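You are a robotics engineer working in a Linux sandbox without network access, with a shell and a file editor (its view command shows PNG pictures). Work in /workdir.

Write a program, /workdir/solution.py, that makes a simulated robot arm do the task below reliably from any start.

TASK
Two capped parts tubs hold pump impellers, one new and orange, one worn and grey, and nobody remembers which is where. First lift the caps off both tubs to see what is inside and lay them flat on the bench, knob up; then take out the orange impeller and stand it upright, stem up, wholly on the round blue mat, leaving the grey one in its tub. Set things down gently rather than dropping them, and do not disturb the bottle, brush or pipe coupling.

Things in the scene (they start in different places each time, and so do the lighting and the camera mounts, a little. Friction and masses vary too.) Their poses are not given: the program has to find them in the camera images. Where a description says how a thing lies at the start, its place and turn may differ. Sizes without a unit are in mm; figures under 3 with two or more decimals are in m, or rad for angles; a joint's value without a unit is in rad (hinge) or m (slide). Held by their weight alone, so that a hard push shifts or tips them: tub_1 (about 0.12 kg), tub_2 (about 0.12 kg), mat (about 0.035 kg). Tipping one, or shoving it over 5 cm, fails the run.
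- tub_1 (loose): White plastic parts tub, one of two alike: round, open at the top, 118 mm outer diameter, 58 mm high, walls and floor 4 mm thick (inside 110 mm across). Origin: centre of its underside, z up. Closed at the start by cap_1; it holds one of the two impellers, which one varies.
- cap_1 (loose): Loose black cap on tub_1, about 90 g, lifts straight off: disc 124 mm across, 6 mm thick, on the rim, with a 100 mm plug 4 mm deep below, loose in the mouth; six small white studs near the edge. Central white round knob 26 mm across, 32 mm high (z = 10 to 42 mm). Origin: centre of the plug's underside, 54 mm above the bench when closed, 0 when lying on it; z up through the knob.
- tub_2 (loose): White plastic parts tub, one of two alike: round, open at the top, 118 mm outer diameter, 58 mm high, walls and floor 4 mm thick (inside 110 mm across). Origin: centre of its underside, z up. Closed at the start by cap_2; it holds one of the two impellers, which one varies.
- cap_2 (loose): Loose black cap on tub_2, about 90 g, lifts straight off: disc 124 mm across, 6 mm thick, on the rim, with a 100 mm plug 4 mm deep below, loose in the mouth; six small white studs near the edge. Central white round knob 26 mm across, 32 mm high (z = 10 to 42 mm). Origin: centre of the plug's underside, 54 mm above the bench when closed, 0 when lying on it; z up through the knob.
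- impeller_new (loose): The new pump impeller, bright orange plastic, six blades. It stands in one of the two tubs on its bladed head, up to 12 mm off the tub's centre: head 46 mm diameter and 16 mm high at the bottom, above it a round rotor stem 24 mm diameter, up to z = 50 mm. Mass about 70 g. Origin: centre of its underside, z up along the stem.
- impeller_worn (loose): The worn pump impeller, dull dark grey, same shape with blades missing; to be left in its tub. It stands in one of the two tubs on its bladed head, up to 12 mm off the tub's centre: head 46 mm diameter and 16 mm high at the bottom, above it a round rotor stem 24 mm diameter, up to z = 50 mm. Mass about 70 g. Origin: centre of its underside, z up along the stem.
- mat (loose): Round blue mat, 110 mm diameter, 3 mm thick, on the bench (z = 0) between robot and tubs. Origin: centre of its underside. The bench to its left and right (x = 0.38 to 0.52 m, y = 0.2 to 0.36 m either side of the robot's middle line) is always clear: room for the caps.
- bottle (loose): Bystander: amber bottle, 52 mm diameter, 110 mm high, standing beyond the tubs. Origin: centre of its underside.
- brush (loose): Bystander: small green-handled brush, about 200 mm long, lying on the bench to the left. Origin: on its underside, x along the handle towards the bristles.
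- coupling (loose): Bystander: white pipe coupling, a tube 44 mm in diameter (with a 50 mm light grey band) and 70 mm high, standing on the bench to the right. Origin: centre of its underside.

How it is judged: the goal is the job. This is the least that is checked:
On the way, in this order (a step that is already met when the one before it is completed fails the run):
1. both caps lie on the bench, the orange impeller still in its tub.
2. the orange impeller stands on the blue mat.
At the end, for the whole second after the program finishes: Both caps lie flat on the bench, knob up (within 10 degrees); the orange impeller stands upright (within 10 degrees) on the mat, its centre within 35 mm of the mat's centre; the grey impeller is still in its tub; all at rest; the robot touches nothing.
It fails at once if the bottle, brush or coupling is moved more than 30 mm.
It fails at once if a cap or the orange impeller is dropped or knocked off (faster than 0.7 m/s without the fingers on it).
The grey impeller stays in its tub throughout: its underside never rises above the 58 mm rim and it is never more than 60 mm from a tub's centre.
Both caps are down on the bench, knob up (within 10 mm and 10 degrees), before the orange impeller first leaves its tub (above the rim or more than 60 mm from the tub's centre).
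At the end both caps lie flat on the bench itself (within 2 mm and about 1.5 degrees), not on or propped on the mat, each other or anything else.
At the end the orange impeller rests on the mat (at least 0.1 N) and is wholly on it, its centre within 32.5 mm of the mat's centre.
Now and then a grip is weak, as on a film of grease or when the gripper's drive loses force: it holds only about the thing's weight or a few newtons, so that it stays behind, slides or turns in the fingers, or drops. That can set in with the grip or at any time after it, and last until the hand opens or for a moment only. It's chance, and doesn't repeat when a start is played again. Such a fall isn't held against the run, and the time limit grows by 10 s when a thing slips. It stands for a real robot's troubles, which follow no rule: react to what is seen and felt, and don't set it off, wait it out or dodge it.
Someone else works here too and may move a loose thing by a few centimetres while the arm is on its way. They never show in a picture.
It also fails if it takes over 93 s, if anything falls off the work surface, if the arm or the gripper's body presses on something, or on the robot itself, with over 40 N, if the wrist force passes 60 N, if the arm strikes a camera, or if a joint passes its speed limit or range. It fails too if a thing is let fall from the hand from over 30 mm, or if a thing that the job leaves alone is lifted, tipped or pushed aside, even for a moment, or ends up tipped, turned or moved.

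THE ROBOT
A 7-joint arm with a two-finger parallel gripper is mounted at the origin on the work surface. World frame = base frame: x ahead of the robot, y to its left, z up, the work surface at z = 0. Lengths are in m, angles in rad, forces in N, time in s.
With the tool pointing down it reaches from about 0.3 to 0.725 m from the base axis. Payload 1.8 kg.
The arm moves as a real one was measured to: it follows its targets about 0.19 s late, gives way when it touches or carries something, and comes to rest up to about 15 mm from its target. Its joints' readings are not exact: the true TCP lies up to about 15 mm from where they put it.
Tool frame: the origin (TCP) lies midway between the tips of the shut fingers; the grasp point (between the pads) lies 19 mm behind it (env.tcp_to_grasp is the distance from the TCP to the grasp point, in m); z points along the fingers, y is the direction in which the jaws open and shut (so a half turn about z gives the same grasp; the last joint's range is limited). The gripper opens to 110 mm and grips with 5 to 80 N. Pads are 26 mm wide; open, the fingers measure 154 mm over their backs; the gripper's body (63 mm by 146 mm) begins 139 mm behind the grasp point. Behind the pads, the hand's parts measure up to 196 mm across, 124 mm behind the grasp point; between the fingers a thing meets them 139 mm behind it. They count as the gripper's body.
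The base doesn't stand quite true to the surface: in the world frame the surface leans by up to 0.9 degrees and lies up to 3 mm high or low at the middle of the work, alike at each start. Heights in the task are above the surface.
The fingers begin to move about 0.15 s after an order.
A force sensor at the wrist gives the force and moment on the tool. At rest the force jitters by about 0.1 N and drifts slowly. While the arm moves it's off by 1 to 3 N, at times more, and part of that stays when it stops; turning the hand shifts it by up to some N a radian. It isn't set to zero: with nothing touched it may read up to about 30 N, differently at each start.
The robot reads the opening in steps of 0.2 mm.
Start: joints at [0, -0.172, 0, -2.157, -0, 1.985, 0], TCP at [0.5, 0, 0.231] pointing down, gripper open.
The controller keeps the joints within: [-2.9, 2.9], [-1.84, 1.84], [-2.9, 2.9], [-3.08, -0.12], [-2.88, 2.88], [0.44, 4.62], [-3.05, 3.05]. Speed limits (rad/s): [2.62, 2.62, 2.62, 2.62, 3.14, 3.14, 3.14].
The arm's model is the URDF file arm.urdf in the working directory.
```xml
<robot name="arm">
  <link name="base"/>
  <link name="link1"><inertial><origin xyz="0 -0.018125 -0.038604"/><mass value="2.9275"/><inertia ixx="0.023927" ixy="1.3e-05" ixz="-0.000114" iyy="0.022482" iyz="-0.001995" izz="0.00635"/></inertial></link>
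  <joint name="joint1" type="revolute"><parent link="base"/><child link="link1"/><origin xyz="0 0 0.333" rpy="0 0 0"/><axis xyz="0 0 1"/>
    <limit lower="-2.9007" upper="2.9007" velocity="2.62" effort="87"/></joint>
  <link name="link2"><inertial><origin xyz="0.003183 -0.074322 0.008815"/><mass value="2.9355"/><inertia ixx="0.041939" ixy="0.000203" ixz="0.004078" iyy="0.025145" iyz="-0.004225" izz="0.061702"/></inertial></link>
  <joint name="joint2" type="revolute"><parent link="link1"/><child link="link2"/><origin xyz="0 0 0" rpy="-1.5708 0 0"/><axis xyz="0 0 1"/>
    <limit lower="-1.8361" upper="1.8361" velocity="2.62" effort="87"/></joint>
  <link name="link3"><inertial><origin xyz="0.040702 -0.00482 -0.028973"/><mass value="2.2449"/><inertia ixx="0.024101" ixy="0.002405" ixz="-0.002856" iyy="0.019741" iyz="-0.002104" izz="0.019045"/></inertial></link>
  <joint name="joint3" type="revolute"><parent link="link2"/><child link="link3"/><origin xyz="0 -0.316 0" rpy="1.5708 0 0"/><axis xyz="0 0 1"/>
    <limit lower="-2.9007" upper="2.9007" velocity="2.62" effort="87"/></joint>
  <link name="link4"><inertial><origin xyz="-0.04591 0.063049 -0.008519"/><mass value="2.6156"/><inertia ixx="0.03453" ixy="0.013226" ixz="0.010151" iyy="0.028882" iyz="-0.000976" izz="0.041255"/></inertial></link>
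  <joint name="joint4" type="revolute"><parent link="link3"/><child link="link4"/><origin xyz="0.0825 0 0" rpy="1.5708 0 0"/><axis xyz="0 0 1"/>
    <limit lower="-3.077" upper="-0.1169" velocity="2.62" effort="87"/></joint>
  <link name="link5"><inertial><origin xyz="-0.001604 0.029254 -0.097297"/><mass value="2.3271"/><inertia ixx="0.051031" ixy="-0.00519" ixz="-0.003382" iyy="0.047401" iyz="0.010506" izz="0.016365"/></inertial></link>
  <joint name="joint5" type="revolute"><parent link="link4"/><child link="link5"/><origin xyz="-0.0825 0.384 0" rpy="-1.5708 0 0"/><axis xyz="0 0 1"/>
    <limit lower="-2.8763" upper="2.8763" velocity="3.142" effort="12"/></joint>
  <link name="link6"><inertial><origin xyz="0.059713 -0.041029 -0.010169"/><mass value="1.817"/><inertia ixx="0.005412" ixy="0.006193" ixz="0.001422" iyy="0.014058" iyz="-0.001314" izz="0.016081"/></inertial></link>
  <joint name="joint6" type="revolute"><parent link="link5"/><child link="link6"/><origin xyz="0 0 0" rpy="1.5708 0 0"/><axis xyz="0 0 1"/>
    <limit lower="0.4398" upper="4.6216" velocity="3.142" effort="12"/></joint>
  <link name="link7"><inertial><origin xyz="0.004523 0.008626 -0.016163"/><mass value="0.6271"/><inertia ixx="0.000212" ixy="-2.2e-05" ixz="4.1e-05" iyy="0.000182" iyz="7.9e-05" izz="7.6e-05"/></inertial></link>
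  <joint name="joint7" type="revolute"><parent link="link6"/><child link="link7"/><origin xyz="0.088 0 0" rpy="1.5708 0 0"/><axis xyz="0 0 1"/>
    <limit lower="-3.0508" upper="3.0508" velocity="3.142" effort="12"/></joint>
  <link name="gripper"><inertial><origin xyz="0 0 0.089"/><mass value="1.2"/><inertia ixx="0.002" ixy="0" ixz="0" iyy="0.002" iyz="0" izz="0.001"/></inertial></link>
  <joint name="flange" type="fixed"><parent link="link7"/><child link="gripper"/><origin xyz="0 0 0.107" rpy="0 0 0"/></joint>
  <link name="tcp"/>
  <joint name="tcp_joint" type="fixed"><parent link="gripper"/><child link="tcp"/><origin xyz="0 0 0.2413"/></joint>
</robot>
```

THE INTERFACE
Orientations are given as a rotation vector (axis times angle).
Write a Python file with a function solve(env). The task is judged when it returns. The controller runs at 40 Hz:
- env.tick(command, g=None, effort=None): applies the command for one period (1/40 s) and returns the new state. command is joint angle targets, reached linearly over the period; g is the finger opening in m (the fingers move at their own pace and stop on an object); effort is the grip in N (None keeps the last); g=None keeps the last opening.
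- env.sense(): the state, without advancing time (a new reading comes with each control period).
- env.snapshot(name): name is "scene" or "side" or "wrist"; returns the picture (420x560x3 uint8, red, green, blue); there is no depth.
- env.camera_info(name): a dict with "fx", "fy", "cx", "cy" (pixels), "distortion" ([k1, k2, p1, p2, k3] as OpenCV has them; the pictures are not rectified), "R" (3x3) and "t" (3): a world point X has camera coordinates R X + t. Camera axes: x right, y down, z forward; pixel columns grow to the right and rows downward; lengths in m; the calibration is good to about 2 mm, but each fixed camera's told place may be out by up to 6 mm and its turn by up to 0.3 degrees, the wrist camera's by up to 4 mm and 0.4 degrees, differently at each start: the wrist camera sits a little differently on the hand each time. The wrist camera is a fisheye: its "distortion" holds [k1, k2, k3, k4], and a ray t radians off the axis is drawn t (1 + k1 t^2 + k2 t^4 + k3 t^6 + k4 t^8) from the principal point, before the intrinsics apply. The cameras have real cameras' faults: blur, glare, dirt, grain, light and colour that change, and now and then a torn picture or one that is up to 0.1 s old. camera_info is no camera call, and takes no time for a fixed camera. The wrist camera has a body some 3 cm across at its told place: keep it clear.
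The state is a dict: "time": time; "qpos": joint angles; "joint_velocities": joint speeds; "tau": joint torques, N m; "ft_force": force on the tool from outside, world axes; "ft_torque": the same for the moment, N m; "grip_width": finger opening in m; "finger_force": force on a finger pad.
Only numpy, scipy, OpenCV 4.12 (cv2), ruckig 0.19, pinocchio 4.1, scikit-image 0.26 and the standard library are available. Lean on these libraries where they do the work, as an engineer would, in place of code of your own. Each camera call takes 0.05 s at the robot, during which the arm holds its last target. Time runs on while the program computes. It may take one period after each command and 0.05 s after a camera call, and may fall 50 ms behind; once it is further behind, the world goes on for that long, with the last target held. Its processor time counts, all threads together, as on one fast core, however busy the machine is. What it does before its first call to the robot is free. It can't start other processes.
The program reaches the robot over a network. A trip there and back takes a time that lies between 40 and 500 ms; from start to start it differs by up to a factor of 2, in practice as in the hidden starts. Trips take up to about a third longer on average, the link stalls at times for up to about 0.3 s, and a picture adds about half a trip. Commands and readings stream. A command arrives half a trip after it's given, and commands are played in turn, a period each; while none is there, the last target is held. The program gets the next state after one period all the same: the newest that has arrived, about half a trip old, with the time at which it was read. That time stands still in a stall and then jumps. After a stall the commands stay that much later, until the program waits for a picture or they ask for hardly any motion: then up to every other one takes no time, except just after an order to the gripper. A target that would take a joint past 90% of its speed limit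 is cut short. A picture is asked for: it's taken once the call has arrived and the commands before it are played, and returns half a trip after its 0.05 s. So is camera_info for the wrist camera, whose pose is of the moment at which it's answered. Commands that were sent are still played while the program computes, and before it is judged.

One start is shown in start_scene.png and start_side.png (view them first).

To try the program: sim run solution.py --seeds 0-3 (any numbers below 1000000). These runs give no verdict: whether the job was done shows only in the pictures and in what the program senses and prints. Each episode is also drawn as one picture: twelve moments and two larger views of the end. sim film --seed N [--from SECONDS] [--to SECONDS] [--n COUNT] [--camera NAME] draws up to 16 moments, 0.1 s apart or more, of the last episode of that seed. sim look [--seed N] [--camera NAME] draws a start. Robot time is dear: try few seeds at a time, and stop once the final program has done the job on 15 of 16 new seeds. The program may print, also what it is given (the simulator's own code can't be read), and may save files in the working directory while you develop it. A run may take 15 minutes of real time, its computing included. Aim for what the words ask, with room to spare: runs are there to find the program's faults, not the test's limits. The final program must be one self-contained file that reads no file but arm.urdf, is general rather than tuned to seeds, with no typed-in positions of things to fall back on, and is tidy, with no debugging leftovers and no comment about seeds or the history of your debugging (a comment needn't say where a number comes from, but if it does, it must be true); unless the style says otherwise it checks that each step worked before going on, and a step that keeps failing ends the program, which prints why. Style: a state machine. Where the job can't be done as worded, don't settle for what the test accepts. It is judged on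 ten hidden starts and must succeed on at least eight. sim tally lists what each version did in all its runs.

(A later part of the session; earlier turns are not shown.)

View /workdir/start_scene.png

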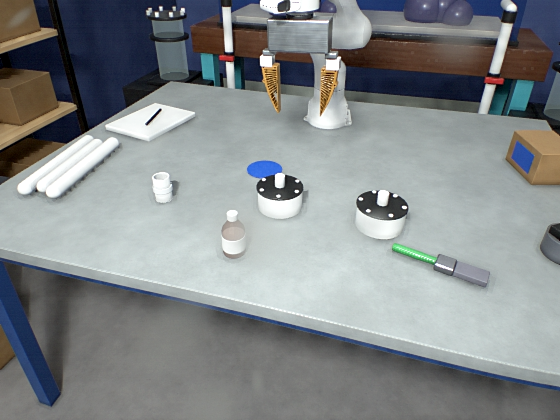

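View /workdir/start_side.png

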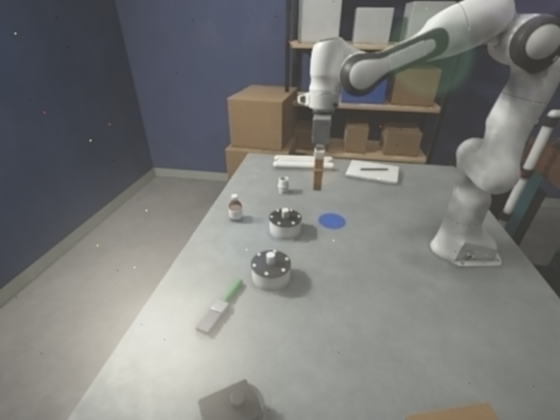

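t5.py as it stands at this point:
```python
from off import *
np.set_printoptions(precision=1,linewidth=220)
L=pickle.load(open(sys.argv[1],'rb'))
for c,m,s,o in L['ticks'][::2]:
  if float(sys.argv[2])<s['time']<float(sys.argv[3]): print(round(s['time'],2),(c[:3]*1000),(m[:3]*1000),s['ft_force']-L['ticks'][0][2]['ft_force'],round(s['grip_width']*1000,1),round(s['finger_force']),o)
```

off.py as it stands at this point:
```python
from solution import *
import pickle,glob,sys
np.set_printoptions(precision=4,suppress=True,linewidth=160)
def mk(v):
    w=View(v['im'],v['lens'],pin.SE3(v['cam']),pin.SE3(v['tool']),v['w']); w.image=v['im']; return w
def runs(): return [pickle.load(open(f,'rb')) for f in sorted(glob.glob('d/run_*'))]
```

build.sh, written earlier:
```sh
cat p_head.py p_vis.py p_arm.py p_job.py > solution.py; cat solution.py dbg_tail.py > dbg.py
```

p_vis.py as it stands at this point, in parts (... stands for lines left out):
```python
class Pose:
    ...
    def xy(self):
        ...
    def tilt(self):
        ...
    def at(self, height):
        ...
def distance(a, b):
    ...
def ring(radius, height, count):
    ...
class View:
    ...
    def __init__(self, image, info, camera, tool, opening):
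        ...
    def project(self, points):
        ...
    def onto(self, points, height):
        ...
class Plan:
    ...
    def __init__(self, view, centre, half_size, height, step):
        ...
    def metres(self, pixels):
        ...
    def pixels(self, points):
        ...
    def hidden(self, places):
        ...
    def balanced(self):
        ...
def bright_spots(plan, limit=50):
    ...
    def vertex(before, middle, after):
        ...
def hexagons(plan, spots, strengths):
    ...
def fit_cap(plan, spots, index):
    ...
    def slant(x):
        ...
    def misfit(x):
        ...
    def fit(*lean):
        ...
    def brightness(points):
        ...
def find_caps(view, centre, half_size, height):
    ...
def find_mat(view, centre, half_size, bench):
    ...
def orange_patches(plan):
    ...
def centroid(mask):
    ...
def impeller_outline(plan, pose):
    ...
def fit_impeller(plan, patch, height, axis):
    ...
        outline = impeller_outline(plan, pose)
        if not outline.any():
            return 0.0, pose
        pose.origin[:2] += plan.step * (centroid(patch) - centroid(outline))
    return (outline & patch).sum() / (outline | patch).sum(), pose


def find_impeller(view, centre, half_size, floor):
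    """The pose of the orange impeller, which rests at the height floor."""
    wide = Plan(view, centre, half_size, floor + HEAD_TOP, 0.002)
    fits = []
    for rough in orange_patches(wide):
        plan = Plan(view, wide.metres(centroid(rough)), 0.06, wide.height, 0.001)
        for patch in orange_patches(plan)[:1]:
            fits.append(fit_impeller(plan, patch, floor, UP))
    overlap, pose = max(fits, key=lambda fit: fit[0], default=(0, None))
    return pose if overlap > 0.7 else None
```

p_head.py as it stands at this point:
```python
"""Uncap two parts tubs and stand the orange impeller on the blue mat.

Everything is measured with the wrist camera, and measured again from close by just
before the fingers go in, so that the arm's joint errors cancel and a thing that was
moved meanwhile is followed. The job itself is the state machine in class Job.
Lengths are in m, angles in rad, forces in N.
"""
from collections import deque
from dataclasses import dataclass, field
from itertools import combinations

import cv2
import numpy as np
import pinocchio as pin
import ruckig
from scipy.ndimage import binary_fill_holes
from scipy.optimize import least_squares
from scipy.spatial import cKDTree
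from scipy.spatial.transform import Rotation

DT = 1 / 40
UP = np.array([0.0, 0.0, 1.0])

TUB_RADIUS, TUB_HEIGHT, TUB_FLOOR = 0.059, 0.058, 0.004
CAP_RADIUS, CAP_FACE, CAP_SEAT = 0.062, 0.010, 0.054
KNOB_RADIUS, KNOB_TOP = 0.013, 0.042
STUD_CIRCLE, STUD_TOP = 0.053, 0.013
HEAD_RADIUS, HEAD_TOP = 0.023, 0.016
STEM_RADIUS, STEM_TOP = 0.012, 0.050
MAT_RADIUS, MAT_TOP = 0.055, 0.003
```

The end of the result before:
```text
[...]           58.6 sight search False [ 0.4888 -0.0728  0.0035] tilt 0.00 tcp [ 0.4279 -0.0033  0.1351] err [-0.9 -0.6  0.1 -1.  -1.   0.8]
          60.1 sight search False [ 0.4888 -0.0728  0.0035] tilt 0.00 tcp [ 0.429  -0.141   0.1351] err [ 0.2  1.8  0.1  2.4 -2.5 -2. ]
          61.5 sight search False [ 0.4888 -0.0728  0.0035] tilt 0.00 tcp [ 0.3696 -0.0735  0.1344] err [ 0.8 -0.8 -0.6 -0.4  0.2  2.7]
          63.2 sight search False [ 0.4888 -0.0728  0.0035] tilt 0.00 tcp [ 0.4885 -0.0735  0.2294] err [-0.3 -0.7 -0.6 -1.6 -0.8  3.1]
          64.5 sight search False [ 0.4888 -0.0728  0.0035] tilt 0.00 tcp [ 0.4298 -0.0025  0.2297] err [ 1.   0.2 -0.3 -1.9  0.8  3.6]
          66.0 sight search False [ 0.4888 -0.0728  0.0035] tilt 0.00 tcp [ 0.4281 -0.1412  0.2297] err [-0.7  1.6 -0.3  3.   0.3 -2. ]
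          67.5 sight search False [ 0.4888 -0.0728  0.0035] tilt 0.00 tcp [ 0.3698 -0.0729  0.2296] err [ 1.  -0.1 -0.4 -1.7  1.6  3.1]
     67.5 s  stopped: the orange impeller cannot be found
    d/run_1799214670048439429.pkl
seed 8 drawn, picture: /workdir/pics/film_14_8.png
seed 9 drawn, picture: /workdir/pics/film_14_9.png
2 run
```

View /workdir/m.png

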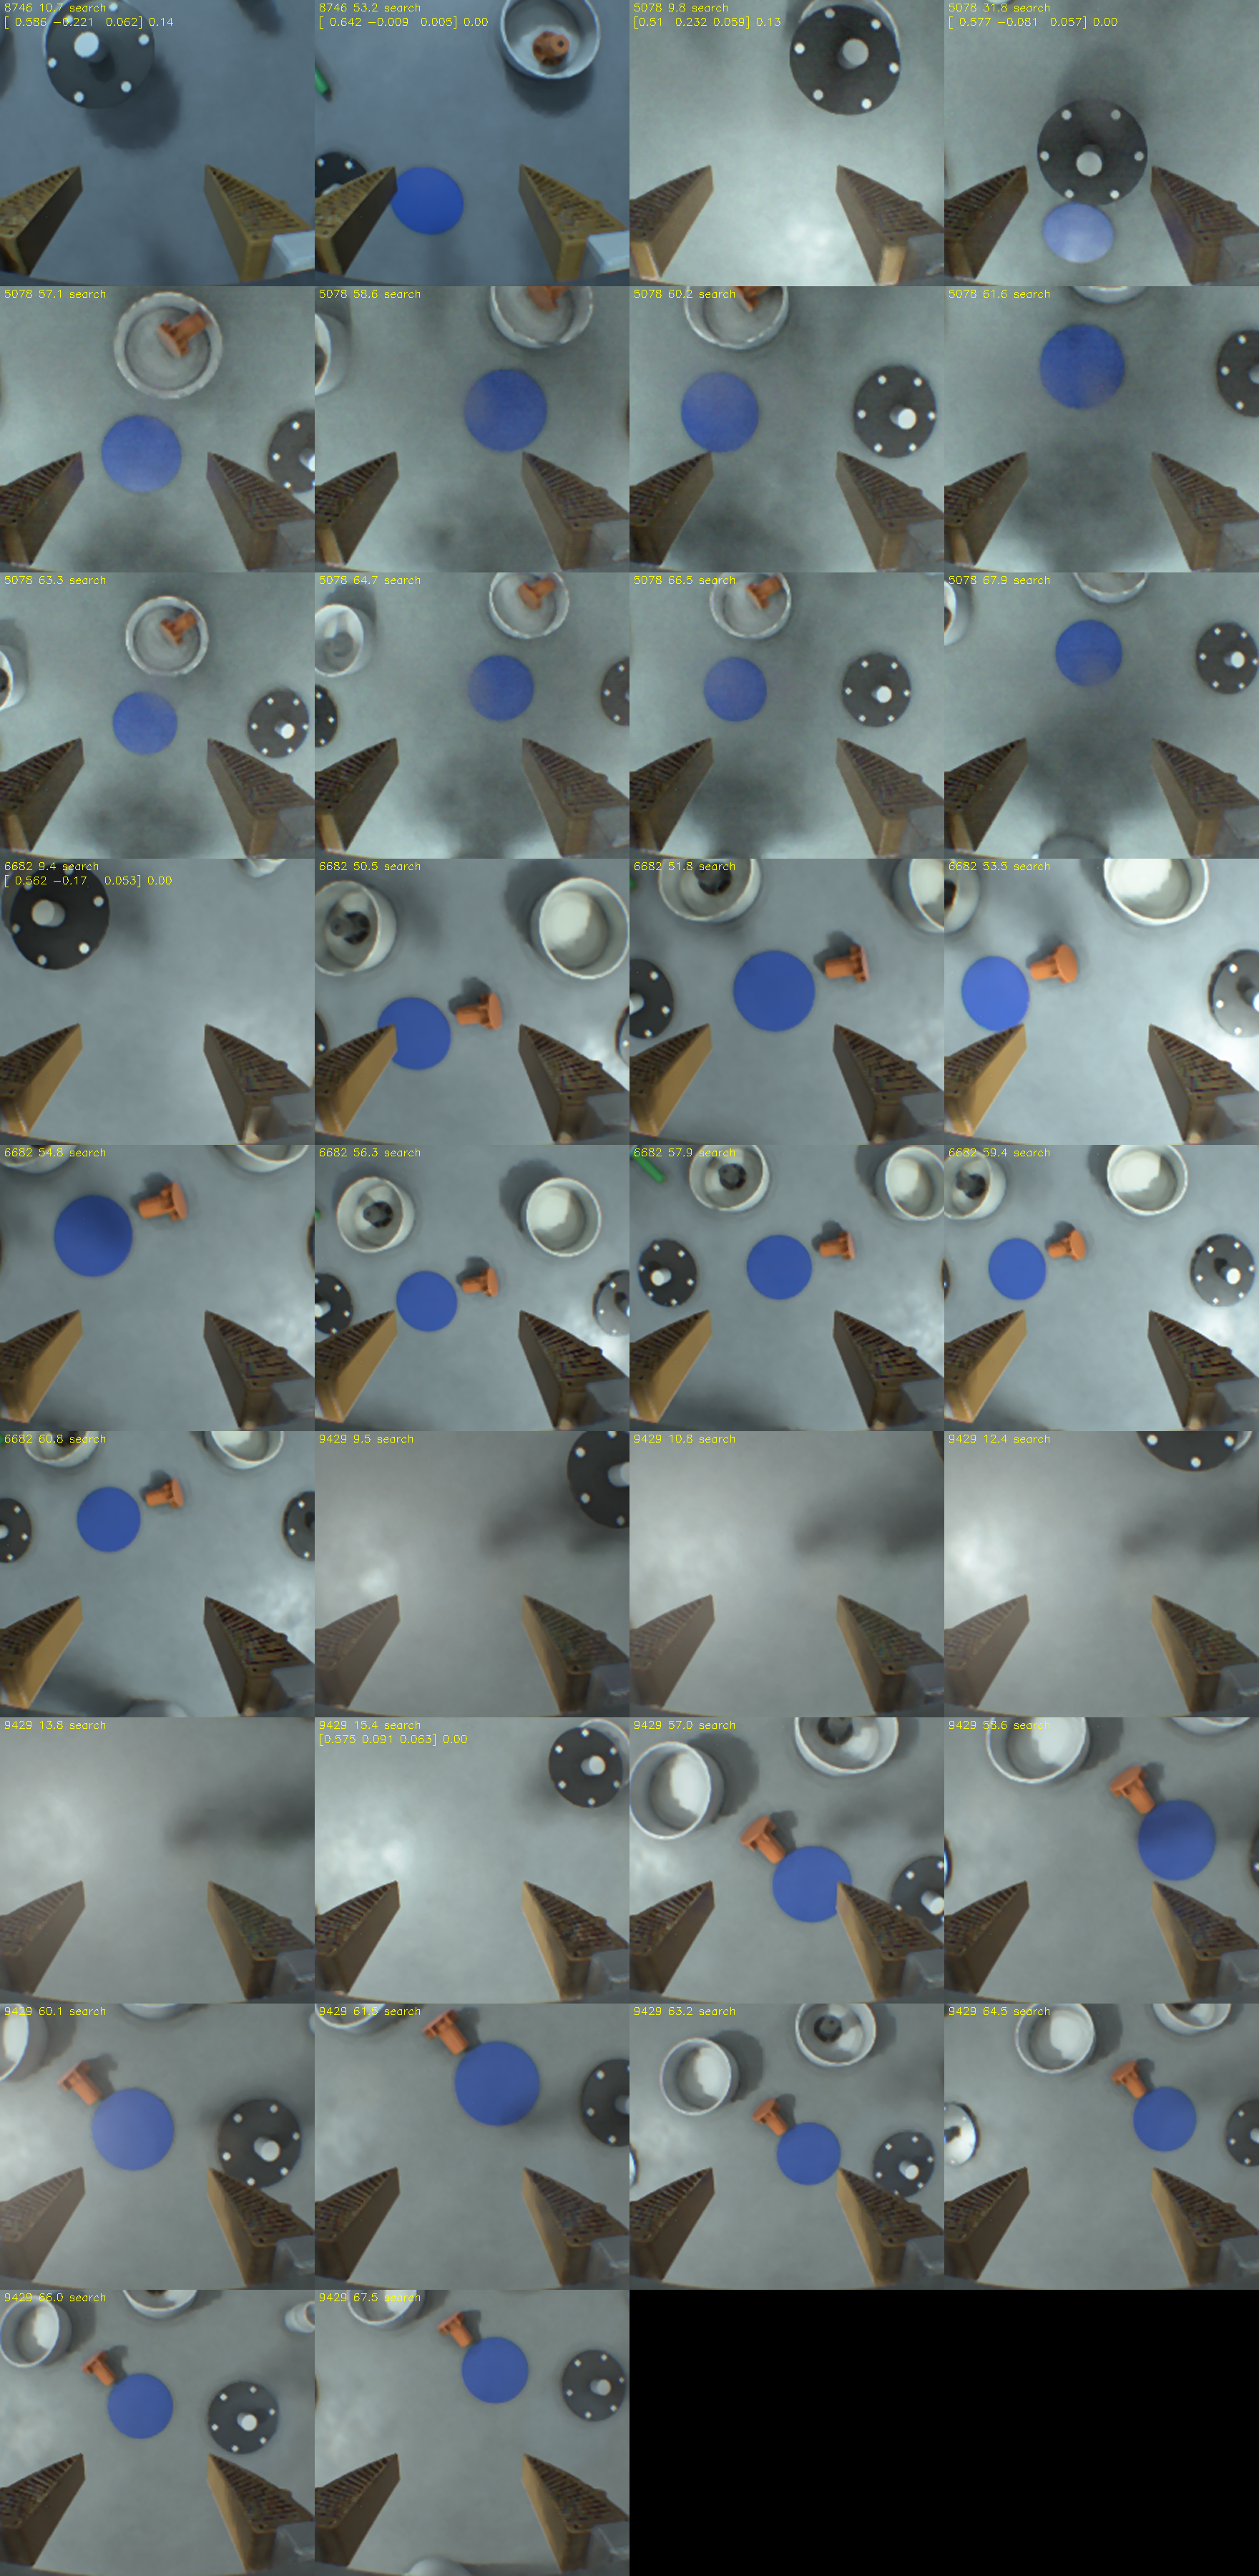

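```bash
cd /workdir; python3 t5.py d/run_1799214611508635078.pkl 28.3 31 | awk 'NR%2'; python3 - <<'E'
s=open('p_vis.py').read()
s=s.replace('''            fits.append(fit_impeller(plan, patch, floor, UP))
''','''            fits.append(fit_impeller(plan, patch, floor, UP))
            if fits[-1][0] < 0.85:
                fits.append(fit_lying_impeller(plan, patch, floor))
''')
s=s.replace('''def find_impeller''','''def fit_lying_impeller(plan, patch, floor):
    def fit(heading):
        axis = np.r_[np.sin(LYING_TILT) * np.array([np.cos(heading), np.sin(heading)]), np.cos(LYING_TILT)]
        return fit_impeller(plan, patch, floor + HEAD_RADIUS, axis)

    rough = max(np.arange(12) * np.pi / 6, key=lambda heading: fit(heading)[0])
    return max(map(fit, rough + np.linspace(-0.24, 0.24, 7)), key=lambda result: result[0])


def find_impeller''')
open('p_vis.py','w').write(s)
s=open('p_head.py').read()
s=s.replace("MAT_RADIUS,","LYING_TILT = np.radians(100)   # of the impeller's axis when it has fallen over\nMAT_RADIUS,")
open('p_head.py','w').write(s)
E
sh build.sh; cat > t6.py <<'E'
from off import *
import time
o=[]
for L in runs():
  for v in L['views']:
    if v['state'] in('survey',) or v['thing']=='orange impeller' and v['state'] not in ('aim',):
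        w=mk(v); fl=(v['bench'] or 0)+.004
        wide=Plan(w,(.6,0),(.3,.45),fl+.016,.002); r=[]
        for rough in orange_patches(wide):
            plan = Plan(w, wide.metres(centroid(rough)), 0.06, wide.height, 0.001)
            for p in orange_patches(plan)[:1]:
                t=time.time();a=fit_impeller(plan,p,fl,UP); b=fit_lying_impeller(plan,p,fl)
                r.append(f"{a[1].xy.round(3)} {a[0]:.2f} {b[0]:.2f} h{np.degrees(np.arctan2(*b[1].axis[1::-1])):.0f} ({time.time()-t:.2f})")
                if a[0]<.8:
                    im=np.clip(plan.image[...,::-1],0,255).astype('u1').copy(); best=max(a,b,key=lambda x:x[0])
                    c=cv2.findContours(impeller_outline(plan,best[1]).astype('u1'),0,1)[0]; cv2.drawContours(im,c,-1,(0,255,0)); cv2.putText(im,f'{a[0]:.2f} {b[0]:.2f}',(2,12),0,.4,(0,255,255)); o.append(cv2.resize(im,(180,180)))
        if r: print(v['state'],round(v['t'],1),r)
while len(o)%9:o.append(o[0]*0)
cv2.imwrite('m.png',np.vstack([np.hstack(o[i:i+9]) for i in range(0,len(o),9)]))
E
python3 t6.py
```

View /workdir/m.png

```text
28.35 [576.4 -82.1  76.2] [575.7 -82.3  77.1] [-0.   0.2  0. ] 80.1 0 0.08
28.78 [576.4 -81.8  76.2] [575.7 -82.4  77.1] [-0.   0.1  0.1] 80.1 0 0.08
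28.88 [576.2 -80.6  76.2] [575.7 -82.4  77.1] [-0.2 -0.1 -0.1] 80.1 0 0.08
28.98 [576.2 -80.5  76.2] [575.7 -82.3  77.1] [-0.2  0.2  0. ] 80.1 0 0.0
29.07 [576.2 -80.5  76.2] [575.7 -81.5  77.1] [-0.1  0.3 -0.1] 80.1 0 0.0
29.16 [576.2 -80.5  76.2] [575.7 -80.7  76.9] [-0.2  0.5 -0.3] 80.1 0 0.0
29.29 [576.2 -80.5  76.2] [575.7 -80.7  76.9] [-0.2 -0.2  0.1] 77.0 0 0.0
29.37 [576.2 -80.5  76.2] [575.7 -80.7  76.9] [-0.3  0.1 -0. ] 54.1 0 0.0
29.48 [576.2 -80.5  76.2] [575.9 -80.6  77. ] [-0.7 -0.1  2.4] 23.3 30 0.0
29.59 [576.2 -80.5  76.2] [575.9 -80.6  77.1] [-0.8 -0.1  2. ] 23.3 30 0.0
29.68 [576.2 -80.5  76.5] [576.  -80.6  77.1] [-0.3  0.2  0.1] 24.0 8 0.0
29.77 [576.2 -80.5  80.6] [576.  -80.6  77.1] [-0.3  0.1  0. ] 24.5 5 0.0
29.89 [576.2 -80.5  91.4] [576.  -80.6  77.1] [-0.2  0.2  0. ] 24.5 5 0.0
29.98 [576.2 -80.5 105. ] [576.2 -80.6  77.7] [ 0.1 -0.2 -0.9] 24.5 5 0.0
30.08 [576.2 -80.5 116.4] [576.7 -80.5  83. ] [-0.2  0.2 -2.8] 24.3 5 0.0
30.13 [576.2 -80.5 121.6] [576.9 -80.4  88.4] [-0.3 -0.4 -1.7] 24.0 5 0.0
30.29 [576.2 -80.5 122.2] [577.7 -80.1 109.3] [-0.5  0.1  1.7] 6.1 0 0.0
30.38 [576.2 -80.5 122.2] [577.3 -79.8 118.6] [-0.7 -0.1  1.4] 0.9 0 0.0
30.48 [576.2 -80.5 122.2] [576.6 -79.6 122.5] [-0.3  0.   0.9] 0.5 0 0.0
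30.57 [576.2 -80.5 122.2] [576.1 -79.5 122.5] [-0.4  0.2  0.1] 0.5 0 0.0
30.67 [576.2 -80.5 122.5] [576.1 -79.5 122.5] [-0.2  0.1  0.1] 0.5 0 0.11
30.78 [576.2 -80.3 126.2] [576.1 -79.5 122.5] [-0.1 -0.  -0.1] 0.5 0 0.11
30.84 [576.1 -80.  131.8] [576.1 -79.5 122.5] [ 0.1  0.2 -0.1] 0.5 0 0.11
30.98 [576.1 -79.6 134.8] [576.3 -79.5 122.7] [-0.1 -0.  -0.6] 0.5 0 0.11
inspect 30.0 ['[0.692 0.282] 0.15 0.25 h-136 (0.03)', '[0.545 0.247] 0.48 0.54 h-120 (0.03)', '[0.55  0.236] 0.53 0.58 h-120 (0.03)']
inspect 32.5 ['[0.563 0.235] 0.92 0.68 h166 (0.03)', '[ 0.458 -0.249] 0.14 0.22 h-175 (0.03)']
inspect 34.8 ['[0.549 0.24 ] 0.48 0.55 h-125 (0.03)']
inspect 37.1 ['[0.565 0.238] 0.93 0.64 h-76 (0.03)', '[ 0.451 -0.246] 0.13 0.20 h166 (0.03)', '[0.825 0.003] 0.23 0.36 h-150 (0.03)']
approach 38.4 ['[0.562 0.236] 0.92 0.69 h164 (0.03)', '[ 0.456 -0.25 ] 0.14 0.21 h150 (0.03)']
survey 0.5 ['[0.842 0.113] 0.20 0.29 h129 (0.04)']
inspect 29.4 ['[ 0.714 -0.017] 0.96 0.68 h145 (0.06)']
approach 30.3 ['[ 0.713 -0.017] 0.93 0.70 h155 (0.03)']
close_in 31.8 ['[ 0.712 -0.014] 0.91 0.74 h155 (0.03)']
close_in 34.0 ['[ 0.713 -0.012] 0.91 0.84 h155 (0.03)']
verify 43.5 ['[ 0.448 -0.103] 0.90 0.64 h164 (0.03)', '[0.842 0.134] 0.30 0.46 h-60 (0.03)', '[0.438 0.196] 0.15 0.22 h-166 (0.03)']
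survey 0.6 ['[0.83 0.01] 0.50 0.50 h-99 (0.03)']
inspect 30.6 ['[ 0.628 -0.232] 0.71 0.72 h-106 (0.03)', '[0.824 0.003] 0.55 0.55 h0 (0.03)', '[ 0.621 -0.333] 0.09 0.16 h-25 (0.03)']
inspect 32.9 ['[ 0.628 -0.213] 0.91 0.67 h155 (0.03)', '[0.486 0.179] 0.16 0.23 h-145 (0.03)', '[0.645 0.259] 0.12 0.19 h-166 (0.03)']
approach 33.6 ['[ 0.628 -0.213] 0.90 0.67 h155 (0.03)', '[0.633 0.248] 0.11 0.22 h46 (0.03)', '[0.486 0.18 ] 0.15 0.22 h-145 (0.03)']
close_in 35.0 ['[0.653 0.264] 0.14 0.18 h-171 (0.03)', '[ 0.628 -0.21 ] 0.91 0.73 h159 (0.03)', '[0.824 0.05 ] 0.19 0.26 h166 (0.03)']
close_in 37.4 ['[0.651 0.257] 0.16 0.20 h180 (0.03)', '[ 0.628 -0.207] 0.94 0.84 h150 (0.03)', '[0.826 0.056] 0.19 0.28 h166 (0.03)']
verify 46.8 ['[ 0.505 -0.066] 0.87 0.63 h155 (0.03)', '[0.832 0.025] 0.44 0.44 h25 (0.04)', '[0.451 0.194] 0.12 0.17 h-166 (0.03)']
survey 0.7 ['[ 0.819 -0.018] 0.59 0.74 h-46 (0.03)']
inspect 32.9 ['[ 0.673 -0.075] 0.93 0.69 h171 (0.03)', '[ 0.786 -0.007] 0.46 0.44 h-46 (0.03)']
approach 34.1 ['[ 0.673 -0.075] 0.93 0.68 h171 (0.03)', '[ 0.785 -0.004] 0.39 0.38 h-74 (0.03)']
close_in 35.7 ['[ 0.672 -0.072] 0.92 0.75 h166 (0.03)', '[0.789 0.   ] 0.54 0.52 h-35 (0.03)']
close_in 38.3 ['[ 0.671 -0.07 ] 0.91 0.83 h164 (0.03)', '[0.788 0.011] 0.38 0.37 h-35 (0.03)', '[ 0.669 -0.068] 0.88 0.84 h104 (0.03)']
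verify 48.5 ['[ 0.822 -0.01 ] 0.59 0.81 h-44 (0.03)', '[ 0.524 -0.02 ] 0.85 0.62 h175 (0.03)']
inspect 30.7 ['[0.548 0.229] 0.21 0.29 h-150 (0.03)', '[0.679 0.281] 0.12 0.16 h-141 (0.03)']
inspect 33.2 ['[0.563 0.235] 0.92 0.68 h171 (0.03)', '[ 0.452 -0.265] 0.14 0.23 h180 (0.03)']
approach 35.4 ['[0.565 0.24 ] 0.92 0.70 h99 (0.03)', '[ 0.45  -0.264] 0.14 0.22 h-171 (0.03)']
close_in 37.5 ['[0.56  0.238] 0.91 0.75 h171 (0.03)', '[ 0.454 -0.264] 0.16 0.23 h180 (0.03)', '[0.815 0.007] 0.18 0.32 h35 (0.03)']
close_in 39.9 ['[ 0.825 -0.001] 0.24 0.46 h25 (0.03)', '[ 0.457 -0.266] 0.18 0.24 h155 (0.03)', '[0.559 0.24 ] 0.92 0.81 h164 (0.03)']
verify 49.8 ['[ 0.48  -0.148] 0.87 0.63 h164 (0.03)', '[0.433 0.212] 0.15 0.22 h-155 (0.03)', '[0.802 0.094] 0.25 0.38 h145 (0.03)']
survey 0.8 ['[ 0.346 -0.266] 0.37 0.54 h25 (0.03)']
inspect 38.8 ['[ 0.596 -0.18 ] 0.72 0.74 h-106 (0.03)', '[0.812 0.043] 0.33 0.36 h-129 (0.03)', '[ 0.491 -0.259] 0.11 0.17 h141 (0.03)']
inspect 40.6 ['[ 0.598 -0.172] 0.92 0.71 h171 (0.03)', '[0.808 0.072] 0.21 0.29 h-39 (0.03)', '[0.488 0.194] 0.13 0.20 h-145 (0.03)']
approach 41.5 ['[ 0.598 -0.172] 0.92 0.70 h166 (0.03)', '[0.808 0.071] 0.20 0.30 h166 (0.03)', '[0.485 0.189] 0.15 0.20 h21 (0.03)']
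close_in 42.9 ['[ 0.597 -0.169] 0.89 0.77 h166 (0.03)', '[0.811 0.083] 0.26 0.43 h-35 (0.03)', '[0.487 0.181] 0.16 0.26 h25 (0.03)']
close_in 45.0 ['[0.815 0.093] 0.31 0.50 h159 (0.03)', '[ 0.597 -0.166] 0.93 0.83 h155 (0.03)', '[0.739 0.245] 0.21 0.31 h175 (0.03)']
search 49.9 ['[ 0.526 -0.051] 0.94 0.73 h-111 (0.03)', '[0.838 0.035] 0.36 0.54 h76 (0.03)', '[ 0.641 -0.269] 0.08 0.14 h-5 (0.03)']
approach 51.3 ['[ 0.524 -0.053] 0.95 0.67 h155 (0.03)']
close_in 52.7 ['[ 0.524 -0.05 ] 0.94 0.72 h164 (0.03)', '[0.827 0.063] 0.25 0.42 h-30 (0.03)', '[0.462 0.197] 0.13 0.20 h-155 (0.03)']
close_in 55.2 ['[ 0.524 -0.048] 0.96 0.82 h150 (0.04)', '[0.842 0.07 ] 0.29 0.48 h120 (0.03)', '[0.47  0.193] 0.13 0.21 h-150 (0.03)']
verify 64.1 ['[0.839 0.025] 0.61 0.80 h-55 (0.03)', '[0.441 0.133] 0.89 0.64 h164 (0.03)', '[ 0.656 -0.281] 0.09 0.16 h-155 (0.03)']
survey 0.5 ['[0.779 0.011] 0.59 0.70 h69 (0.03)']
inspect 38.0 ['[0.769 0.025] 0.63 0.77 h115 (0.03)', '[0.519 0.241] 0.54 0.59 h111 (0.03)']
inspect 40.1 ['[ 0.799 -0.02 ] 0.62 0.80 h-90 (0.03)', '[ 0.466 -0.239] 0.16 0.24 h0 (0.03)', '[0.536 0.236] 0.97 0.67 h166 (0.03)']
approach 41.7 ['[ 0.8   -0.013] 0.57 0.81 h9 (0.03)', '[ 0.464 -0.238] 0.17 0.25 h-5 (0.03)', '[0.535 0.236] 0.93 0.70 h129 (0.03)']
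close_in 43.1 ['[ 0.809 -0.019] 0.58 0.80 h5 (0.03)', '[ 0.466 -0.231] 0.16 0.24 h-5 (0.03)', '[0.533 0.239] 0.91 0.77 h134 (0.03)']
close_in 45.3 ['[ 0.822 -0.03 ] 0.71 0.80 h-104 (0.04)', '[ 0.467 -0.233] 0.18 0.24 h-5 (0.03)', '[0.532 0.242] 0.89 0.86 h125 (0.03)']
search 50.1 ['[0.784 0.005] 0.58 0.73 h25 (0.03)', '[0.517 0.13 ] 0.88 0.82 h155 (0.03)', '[ 0.467 -0.243] 0.15 0.21 h-16 (0.03)']
approach 51.3 ['[0.794 0.   ] 0.59 0.78 h21 (0.03)', '[0.519 0.13 ] 0.92 0.71 h166 (0.03)', '[ 0.463 -0.24 ] 0.15 0.21 h-5 (0.03)']
close_in 52.7 ['[ 0.803 -0.002] 0.60 0.76 h-69 (0.03)', '[0.517 0.133] 0.88 0.79 h159 (0.03)', '[ 0.463 -0.232] 0.15 0.22 h-5 (0.03)']
close_in 54.8 ['[ 0.814 -0.006] 0.58 0.68 h5 (0.03)', '[ 0.465 -0.231] 0.16 0.23 h-5 (0.03)', '[0.515 0.136] 0.89 0.88 h159 (0.03)']
verify 63.3 ['[0.781 0.006] 0.58 0.71 h30 (0.03)', '[0.579 0.084] 0.91 0.64 h171 (0.03)', '[ 0.474 -0.244] 0.14 0.22 h-21 (0.03)']
inspect 43.0 ['[ 0.661 -0.002] 0.94 0.65 h171 (0.04)']
approach 44.2 ['[ 0.661 -0.002] 0.93 0.67 h171 (0.04)']
close_in 45.8 ['[0.66  0.001] 0.92 0.73 h166 (0.04)']
close_in 48.2 ['[0.659 0.004] 0.93 0.83 h159 (0.03)']
search 53.2 ['[ 0.642 -0.008] 0.93 0.74 h-65 (0.03)', '[ 0.444 -0.229] 0.12 0.18 h-39 (0.03)']
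approach 55.2 ['[ 0.638 -0.014] 0.94 0.69 h-159 (0.03)']
close_in 56.9 ['[ 0.637 -0.011] 0.93 0.73 h-159 (0.03)', '[0.484 0.231] 0.12 0.18 h-136 (0.03)']
close_in 59.4 ['[ 0.635 -0.009] 0.95 0.85 h-175 (0.03)', '[0.491 0.23 ] 0.12 0.18 h-136 (0.03)']
verify 69.3 ['[0.429 0.159] 0.88 0.64 h171 (0.03)', '[ 0.841 -0.012] 0.25 0.39 h-125 (0.03)', '[ 0.443 -0.229] 0.13 0.20 h-30 (0.03)']
survey 0.5 ['[0.821 0.048] 0.63 0.77 h-39 (0.03)']
inspect 46.0 ['[0.812 0.06 ] 0.62 0.78 h-5 (0.03)', '[ 0.57  -0.091] 0.92 0.67 h180 (0.03)', '[0.447 0.273] 0.14 0.25 h25 (0.03)']
approach 48.2 ['[0.817 0.052] 0.60 0.78 h-25 (0.03)', '[ 0.572 -0.092] 0.90 0.65 h-129 (0.03)', '[0.43 0.24] 0.16 0.23 h-136 (0.03)']
close_in 49.7 ['[0.823 0.058] 0.62 0.80 h-16 (0.03)', '[ 0.572 -0.09 ] 0.93 0.69 h-129 (0.03)', '[0.419 0.224] 0.15 0.24 h44 (0.03)']
close_in 52.0 ['[0.831 0.064] 0.62 0.78 h55 (0.03)', '[ 0.572 -0.088] 0.97 0.82 h-175 (0.03)', '[0.421 0.221] 0.14 0.26 h39 (0.03)']
search 57.1 ['[0.827 0.063] 0.63 0.81 h-9 (0.04)', '[ 0.599 -0.109] 0.56 0.81 h-51 (0.04)', '[0.408 0.232] 0.13 0.20 h5 (0.03)']
search 58.6 ['[0.84  0.057] 0.62 0.81 h-21 (0.03)', '[ 0.602 -0.106] 0.70 0.86 h-51 (0.03)']
search 60.2 ['[0.83  0.071] 0.61 0.82 h0 (0.03)', '[ 0.599 -0.104] 0.61 0.87 h-51 (0.03)', '[0.394 0.227] 0.14 0.22 h180 (0.03)']
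search 61.6 ['[0.844 0.066] 0.60 0.81 h55 (0.03)', '[ 0.604 -0.108] 0.54 0.71 h-46 (0.03)', '[0.391 0.235] 0.15 0.22 h-9 (0.03)']
search 63.3 ['[0.819 0.052] 0.62 0.77 h85 (0.03)', '[ 0.598 -0.112] 0.63 0.89 h-51 (0.03)']
search 64.7 ['[0.829 0.047] 0.61 0.79 h60 (0.03)', '[ 0.601 -0.112] 0.65 0.86 h-51 (0.03)']
search 66.5 ['[0.82  0.057] 0.63 0.79 h-9 (0.03)', '[ 0.597 -0.109] 0.66 0.88 h-51 (0.03)', '[0.499 0.199] 0.18 0.27 h5 (0.03)']
search 67.9 ['[0.831 0.053] 0.61 0.81 h-21 (0.03)', '[ 0.601 -0.109] 0.64 0.88 h-55 (0.03)', '[0.496 0.205] 0.15 0.23 h-16 (0.03)']
survey 0.5 ['[ 0.767 -0.05 ] 0.57 0.72 h51 (0.03)']
inspect 37.6 ['[ 0.579 -0.187] 0.35 0.37 h-134 (0.04)', '[ 0.768 -0.074] 0.52 0.77 h0 (0.03)', '[ 0.476 -0.238] 0.15 0.23 h-21 (0.03)']
inspect 39.6 ['[ 0.757 -0.031] 0.63 0.77 h5 (0.03)', '[ 0.583 -0.152] 0.91 0.72 h166 (0.03)', '[0.572 0.129] 0.13 0.20 h30 (0.03)']
approach 41.7 ['[ 0.761 -0.041] 0.61 0.73 h-39 (0.03)', '[ 0.585 -0.154] 0.94 0.68 h-120 (0.03)', '[0.464 0.203] 0.14 0.21 h16 (0.03)']
close_in 43.2 ['[ 0.766 -0.036] 0.61 0.78 h-25 (0.03)', '[ 0.584 -0.152] 0.93 0.73 h-129 (0.03)', '[0.469 0.198] 0.14 0.22 h-145 (0.03)']
close_in 45.3 ['[ 0.771 -0.032] 0.60 0.77 h-21 (0.03)', '[ 0.581 -0.155] 0.78 0.88 h-120 (0.03)', '[0.469 0.193] 0.14 0.24 h55 (0.03)']
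search 50.5 ['[ 0.776 -0.044] 0.58 0.82 h51 (0.03)', '[ 0.474 -0.023] 0.63 0.91 h104 (0.03)', '[ 0.67  -0.374] 0.11 0.16 h25 (0.03)']
search 51.8 ['[ 0.794 -0.055] 0.61 0.81 h25 (0.03)', '[ 0.477 -0.023] 0.63 0.88 h104 (0.03)', '[ 0.45  -0.232] 0.14 0.20 h5 (0.03)']
search 53.5 ['[ 0.782 -0.035] 0.62 0.83 h60 (0.03)', '[ 0.475 -0.022] 0.65 0.93 h104 (0.03)']
search 54.8 ['[ 0.797 -0.043] 0.53 0.76 h39 (0.03)', '[ 0.478 -0.021] 0.62 0.87 h104 (0.03)', '[ 0.667 -0.372] 0.12 0.18 h-155 (0.03)']
search 56.3 ['[ 0.476 -0.028] 0.63 0.90 h104 (0.03)', '[ 0.769 -0.05 ] 0.57 0.75 h51 (0.03)']
search 57.9 ['[ 0.783 -0.058] 0.58 0.81 h35 (0.03)', '[ 0.477 -0.028] 0.63 0.85 h99 (0.03)', '[ 0.615 -0.181] 0.27 0.35 h39 (0.03)']
search 59.4 ['[ 0.772 -0.043] 0.61 0.74 h69 (0.03)', '[ 0.476 -0.027] 0.64 0.90 h104 (0.03)', '[0.569 0.126] 0.26 0.35 h-35 (0.03)']
search 60.8 ['[ 0.783 -0.05 ] 0.60 0.82 h46 (0.03)', '[ 0.478 -0.026] 0.62 0.86 h104 (0.03)', '[0.644 0.202] 0.11 0.16 h-39 (0.03)']
survey 0.5 ['[ 0.776 -0.008] 0.40 0.46 h-106 (0.03)']
inspect 44.9 ['[0.597 0.047] 0.41 0.65 h21 (0.03)', '[0.722 0.293] 0.14 0.20 h-171 (0.03)']
inspect 46.7 ['[0.594 0.054] 0.92 0.67 h180 (0.03)', '[ 0.776 -0.014] 0.38 0.45 h-136 (0.03)']
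approach 48.6 ['[0.592 0.056] 0.91 0.68 h115 (0.03)']
close_in 49.9 ['[0.59 0.06] 0.91 0.74 h115 (0.03)', '[0.781 0.007] 0.37 0.43 h-95 (0.03)']
close_in 52.3 ['[0.589 0.062] 0.92 0.79 h95 (0.03)', '[ 0.488 -0.246] 0.10 0.16 h141 (0.03)']
search 57.0 ['[ 0.519 -0.056] 0.63 0.92 h-141 (0.03)', '[0.775 0.011] 0.42 0.42 h-134 (0.03)', '[0.45  0.199] 0.12 0.17 h-159 (0.03)']
search 58.6 ['[ 0.523 -0.057] 0.61 0.90 h-141 (0.03)', '[ 0.81  -0.006] 0.22 0.35 h-85 (0.03)']
search 60.1 ['[ 0.516 -0.056] 0.65 0.90 h-141 (0.03)', '[0.787 0.014] 0.30 0.43 h-30 (0.03)', '[0.441 0.186] 0.12 0.18 h0 (0.03)']
search 61.5 ['[ 0.522 -0.055] 0.64 0.91 h-141 (0.03)', '[0.803 0.004] 0.42 0.60 h-25 (0.03)', '[0.431 0.199] 0.13 0.19 h-5 (0.03)']
search 63.2 ['[ 0.52  -0.061] 0.64 0.93 h-141 (0.03)']
search 64.5 ['[ 0.523 -0.062] 0.63 0.90 h-141 (0.03)', '[ 0.783 -0.003] 0.35 0.36 h-150 (0.03)']
search 66.0 ['[ 0.517 -0.061] 0.64 0.90 h-141 (0.03)']
search 67.5 ['[ 0.522 -0.061] 0.65 0.87 h-141 (0.03)', '[0.783 0.002] 0.37 0.37 h25 (0.03)']
```

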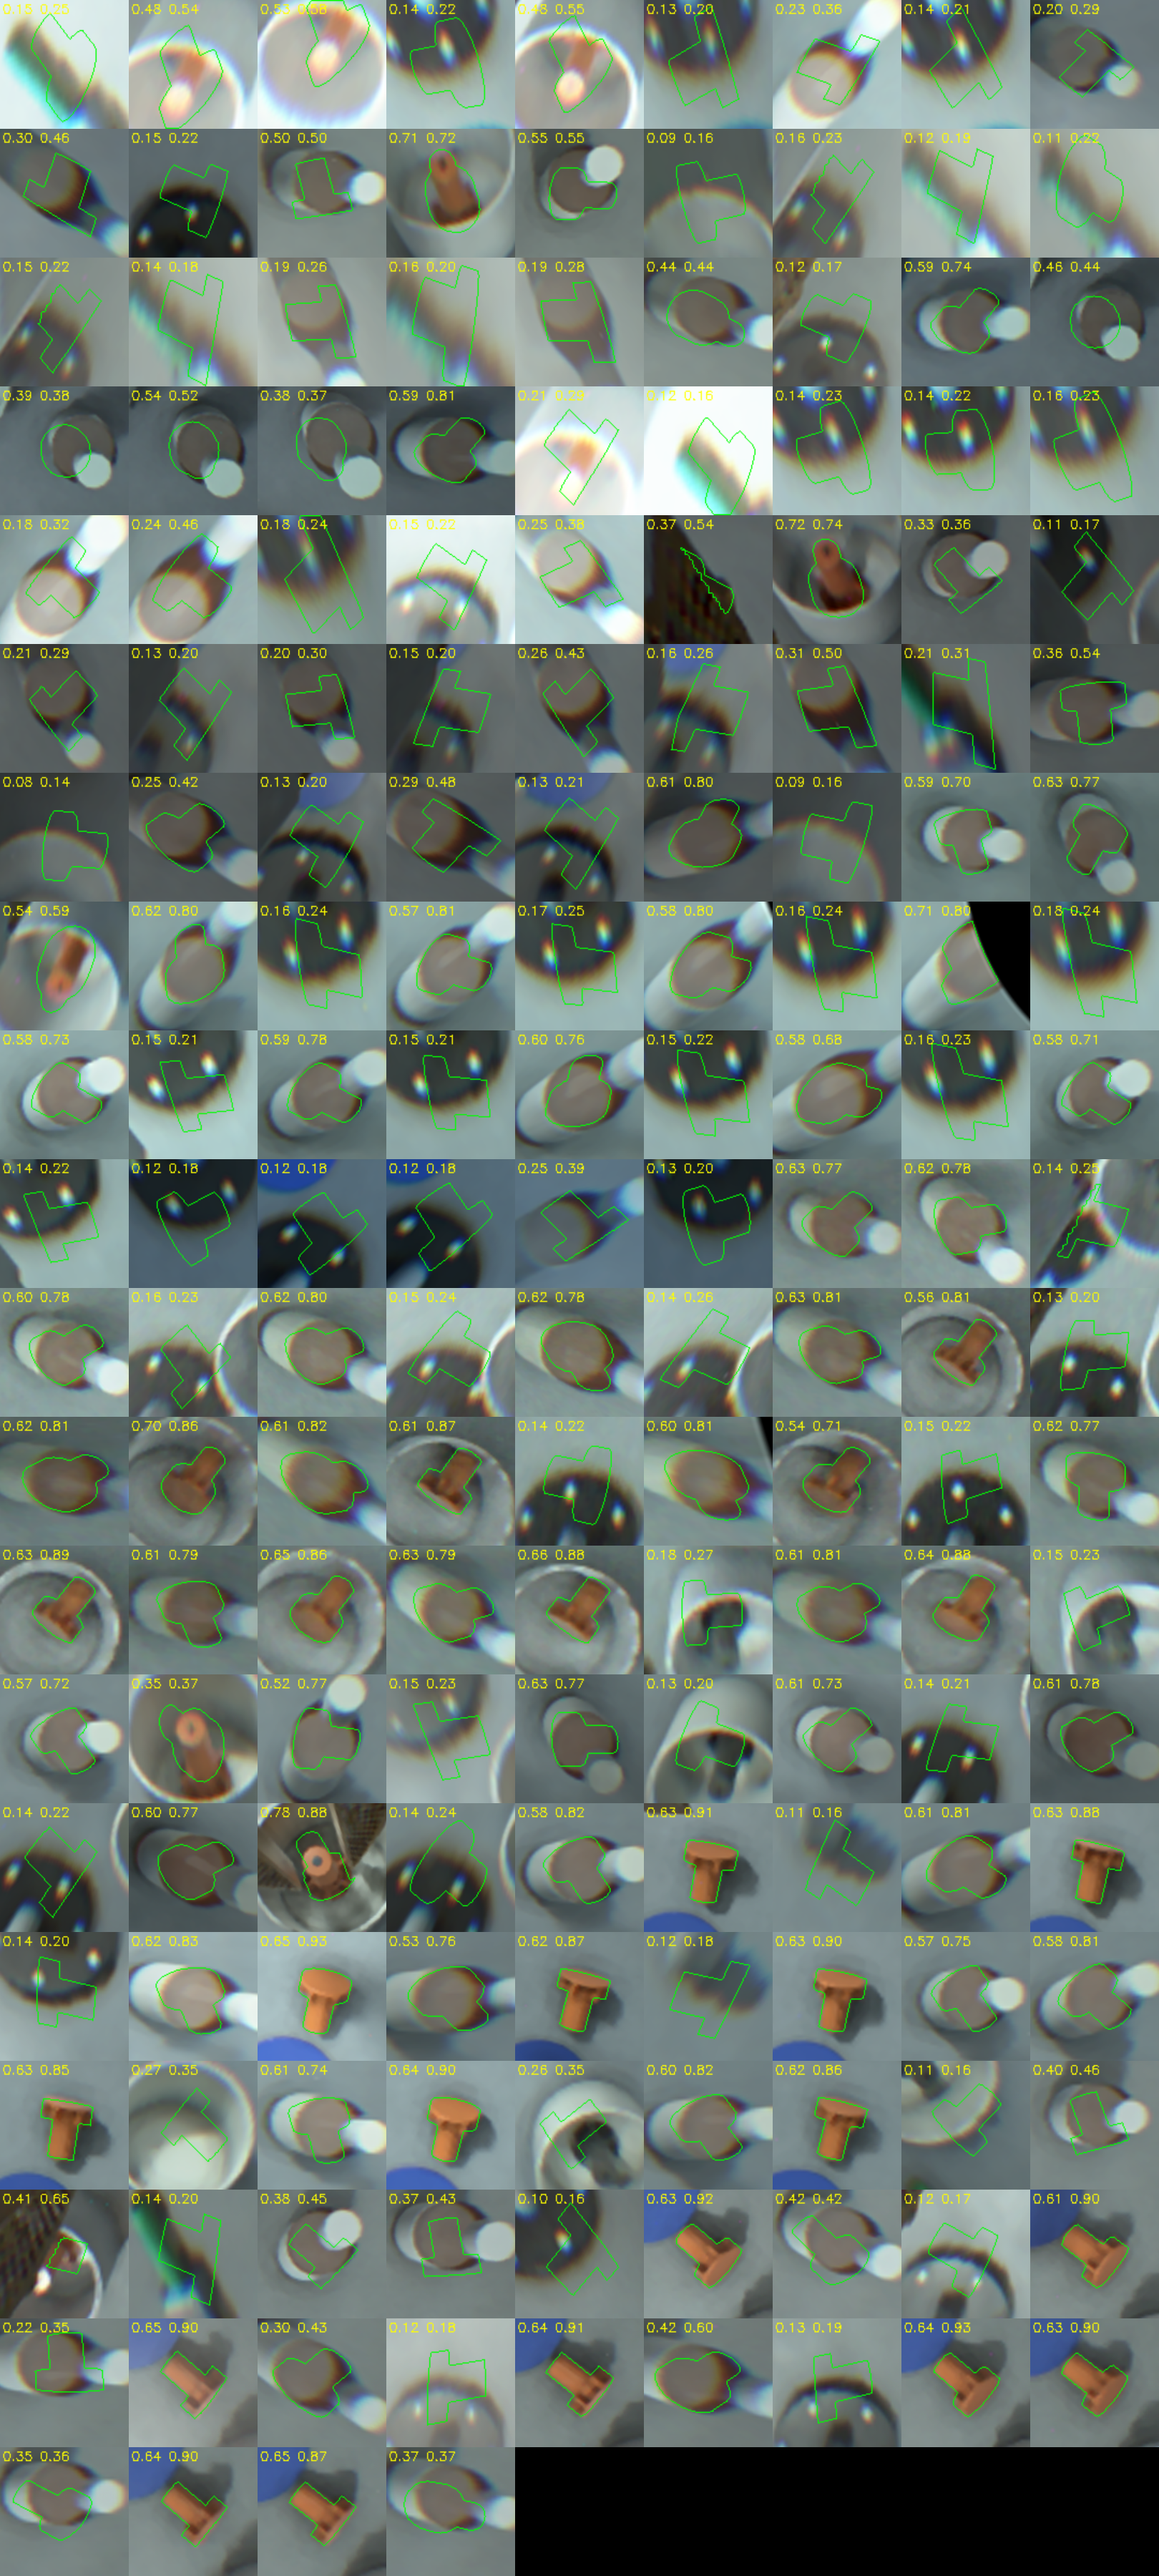

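```bash
cd /workdir; cat > t7.py <<'E'
from off import *
for k,L in enumerate(runs()):
  A=[];B=[]
  for v in L['views']:
    if v['state'] in('survey',) or v['thing']=='orange impeller' and v['state'] not in ('aim',):
        w=mk(v); fl=(v['bench'] or 0)+.004
        wide=Plan(w,(.6,0),(.3,.45),fl+.016,.002)
        for rough in orange_patches(wide):
            plan = Plan(w, wide.metres(centroid(rough)), 0.06, wide.height, 0.001)
            for p in orange_patches(plan)[:1]:
                a=max(fit_impeller(plan,p,fl,UP),fit_lying_impeller(plan,p,fl),key=lambda x:x[0])
                if a[0]>.65:
                    r,g,b=plan.balanced()[p].T
                    (B if a[1].xy[0]>.745 else A).append((np.median((r-b)/r),np.median(r-b),np.median((r-g)/r)))
  print(k,'imp',A and np.min(A,0),A and np.max(A,0),'bottle',B and np.max(B,0))
E
python3 t7.py
```

```text
0 imp [0.4891 0.5017 0.3267] [0.5631 0.5326 0.3659] bottle []
1 imp [0.6552 0.5499 0.4398] [0.6833 0.8012 0.4639] bottle []
2 imp [0.5414 0.4674 0.3738] [0.6    0.7199 0.3982] bottle []
3 imp [0.537  0.5154 0.3725] [0.5992 0.8306 0.4028] bottle [0.2743 0.2544 0.167 ]
4 imp [0.4642 0.3995 0.3261] [0.5587 0.5802 0.3758] bottle []
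5 imp [0.6217 0.4972 0.4579] [0.7776 0.8265 0.5444] bottle [0.2635 0.2691 0.1488]
6 imp [0.6126 0.5742 0.4458] [0.6857 0.7555 0.4985] bottle [0.3705 0.469  0.2287]
7 imp [0.609  0.6324 0.3951] [0.6809 0.8352 0.4328] bottle []
8 imp [0.4563 0.4708 0.2968] [0.6108 0.6431 0.3992] bottle [0.4097 0.4727 0.2323]
9 imp [0.2811 0.2575 0.186 ] [0.6744 0.8234 0.4391] bottle [0.3649 0.2936 0.2526]
10 imp [0.302  0.3747 0.2154] [0.6161 0.7292 0.4222] bottle []
```

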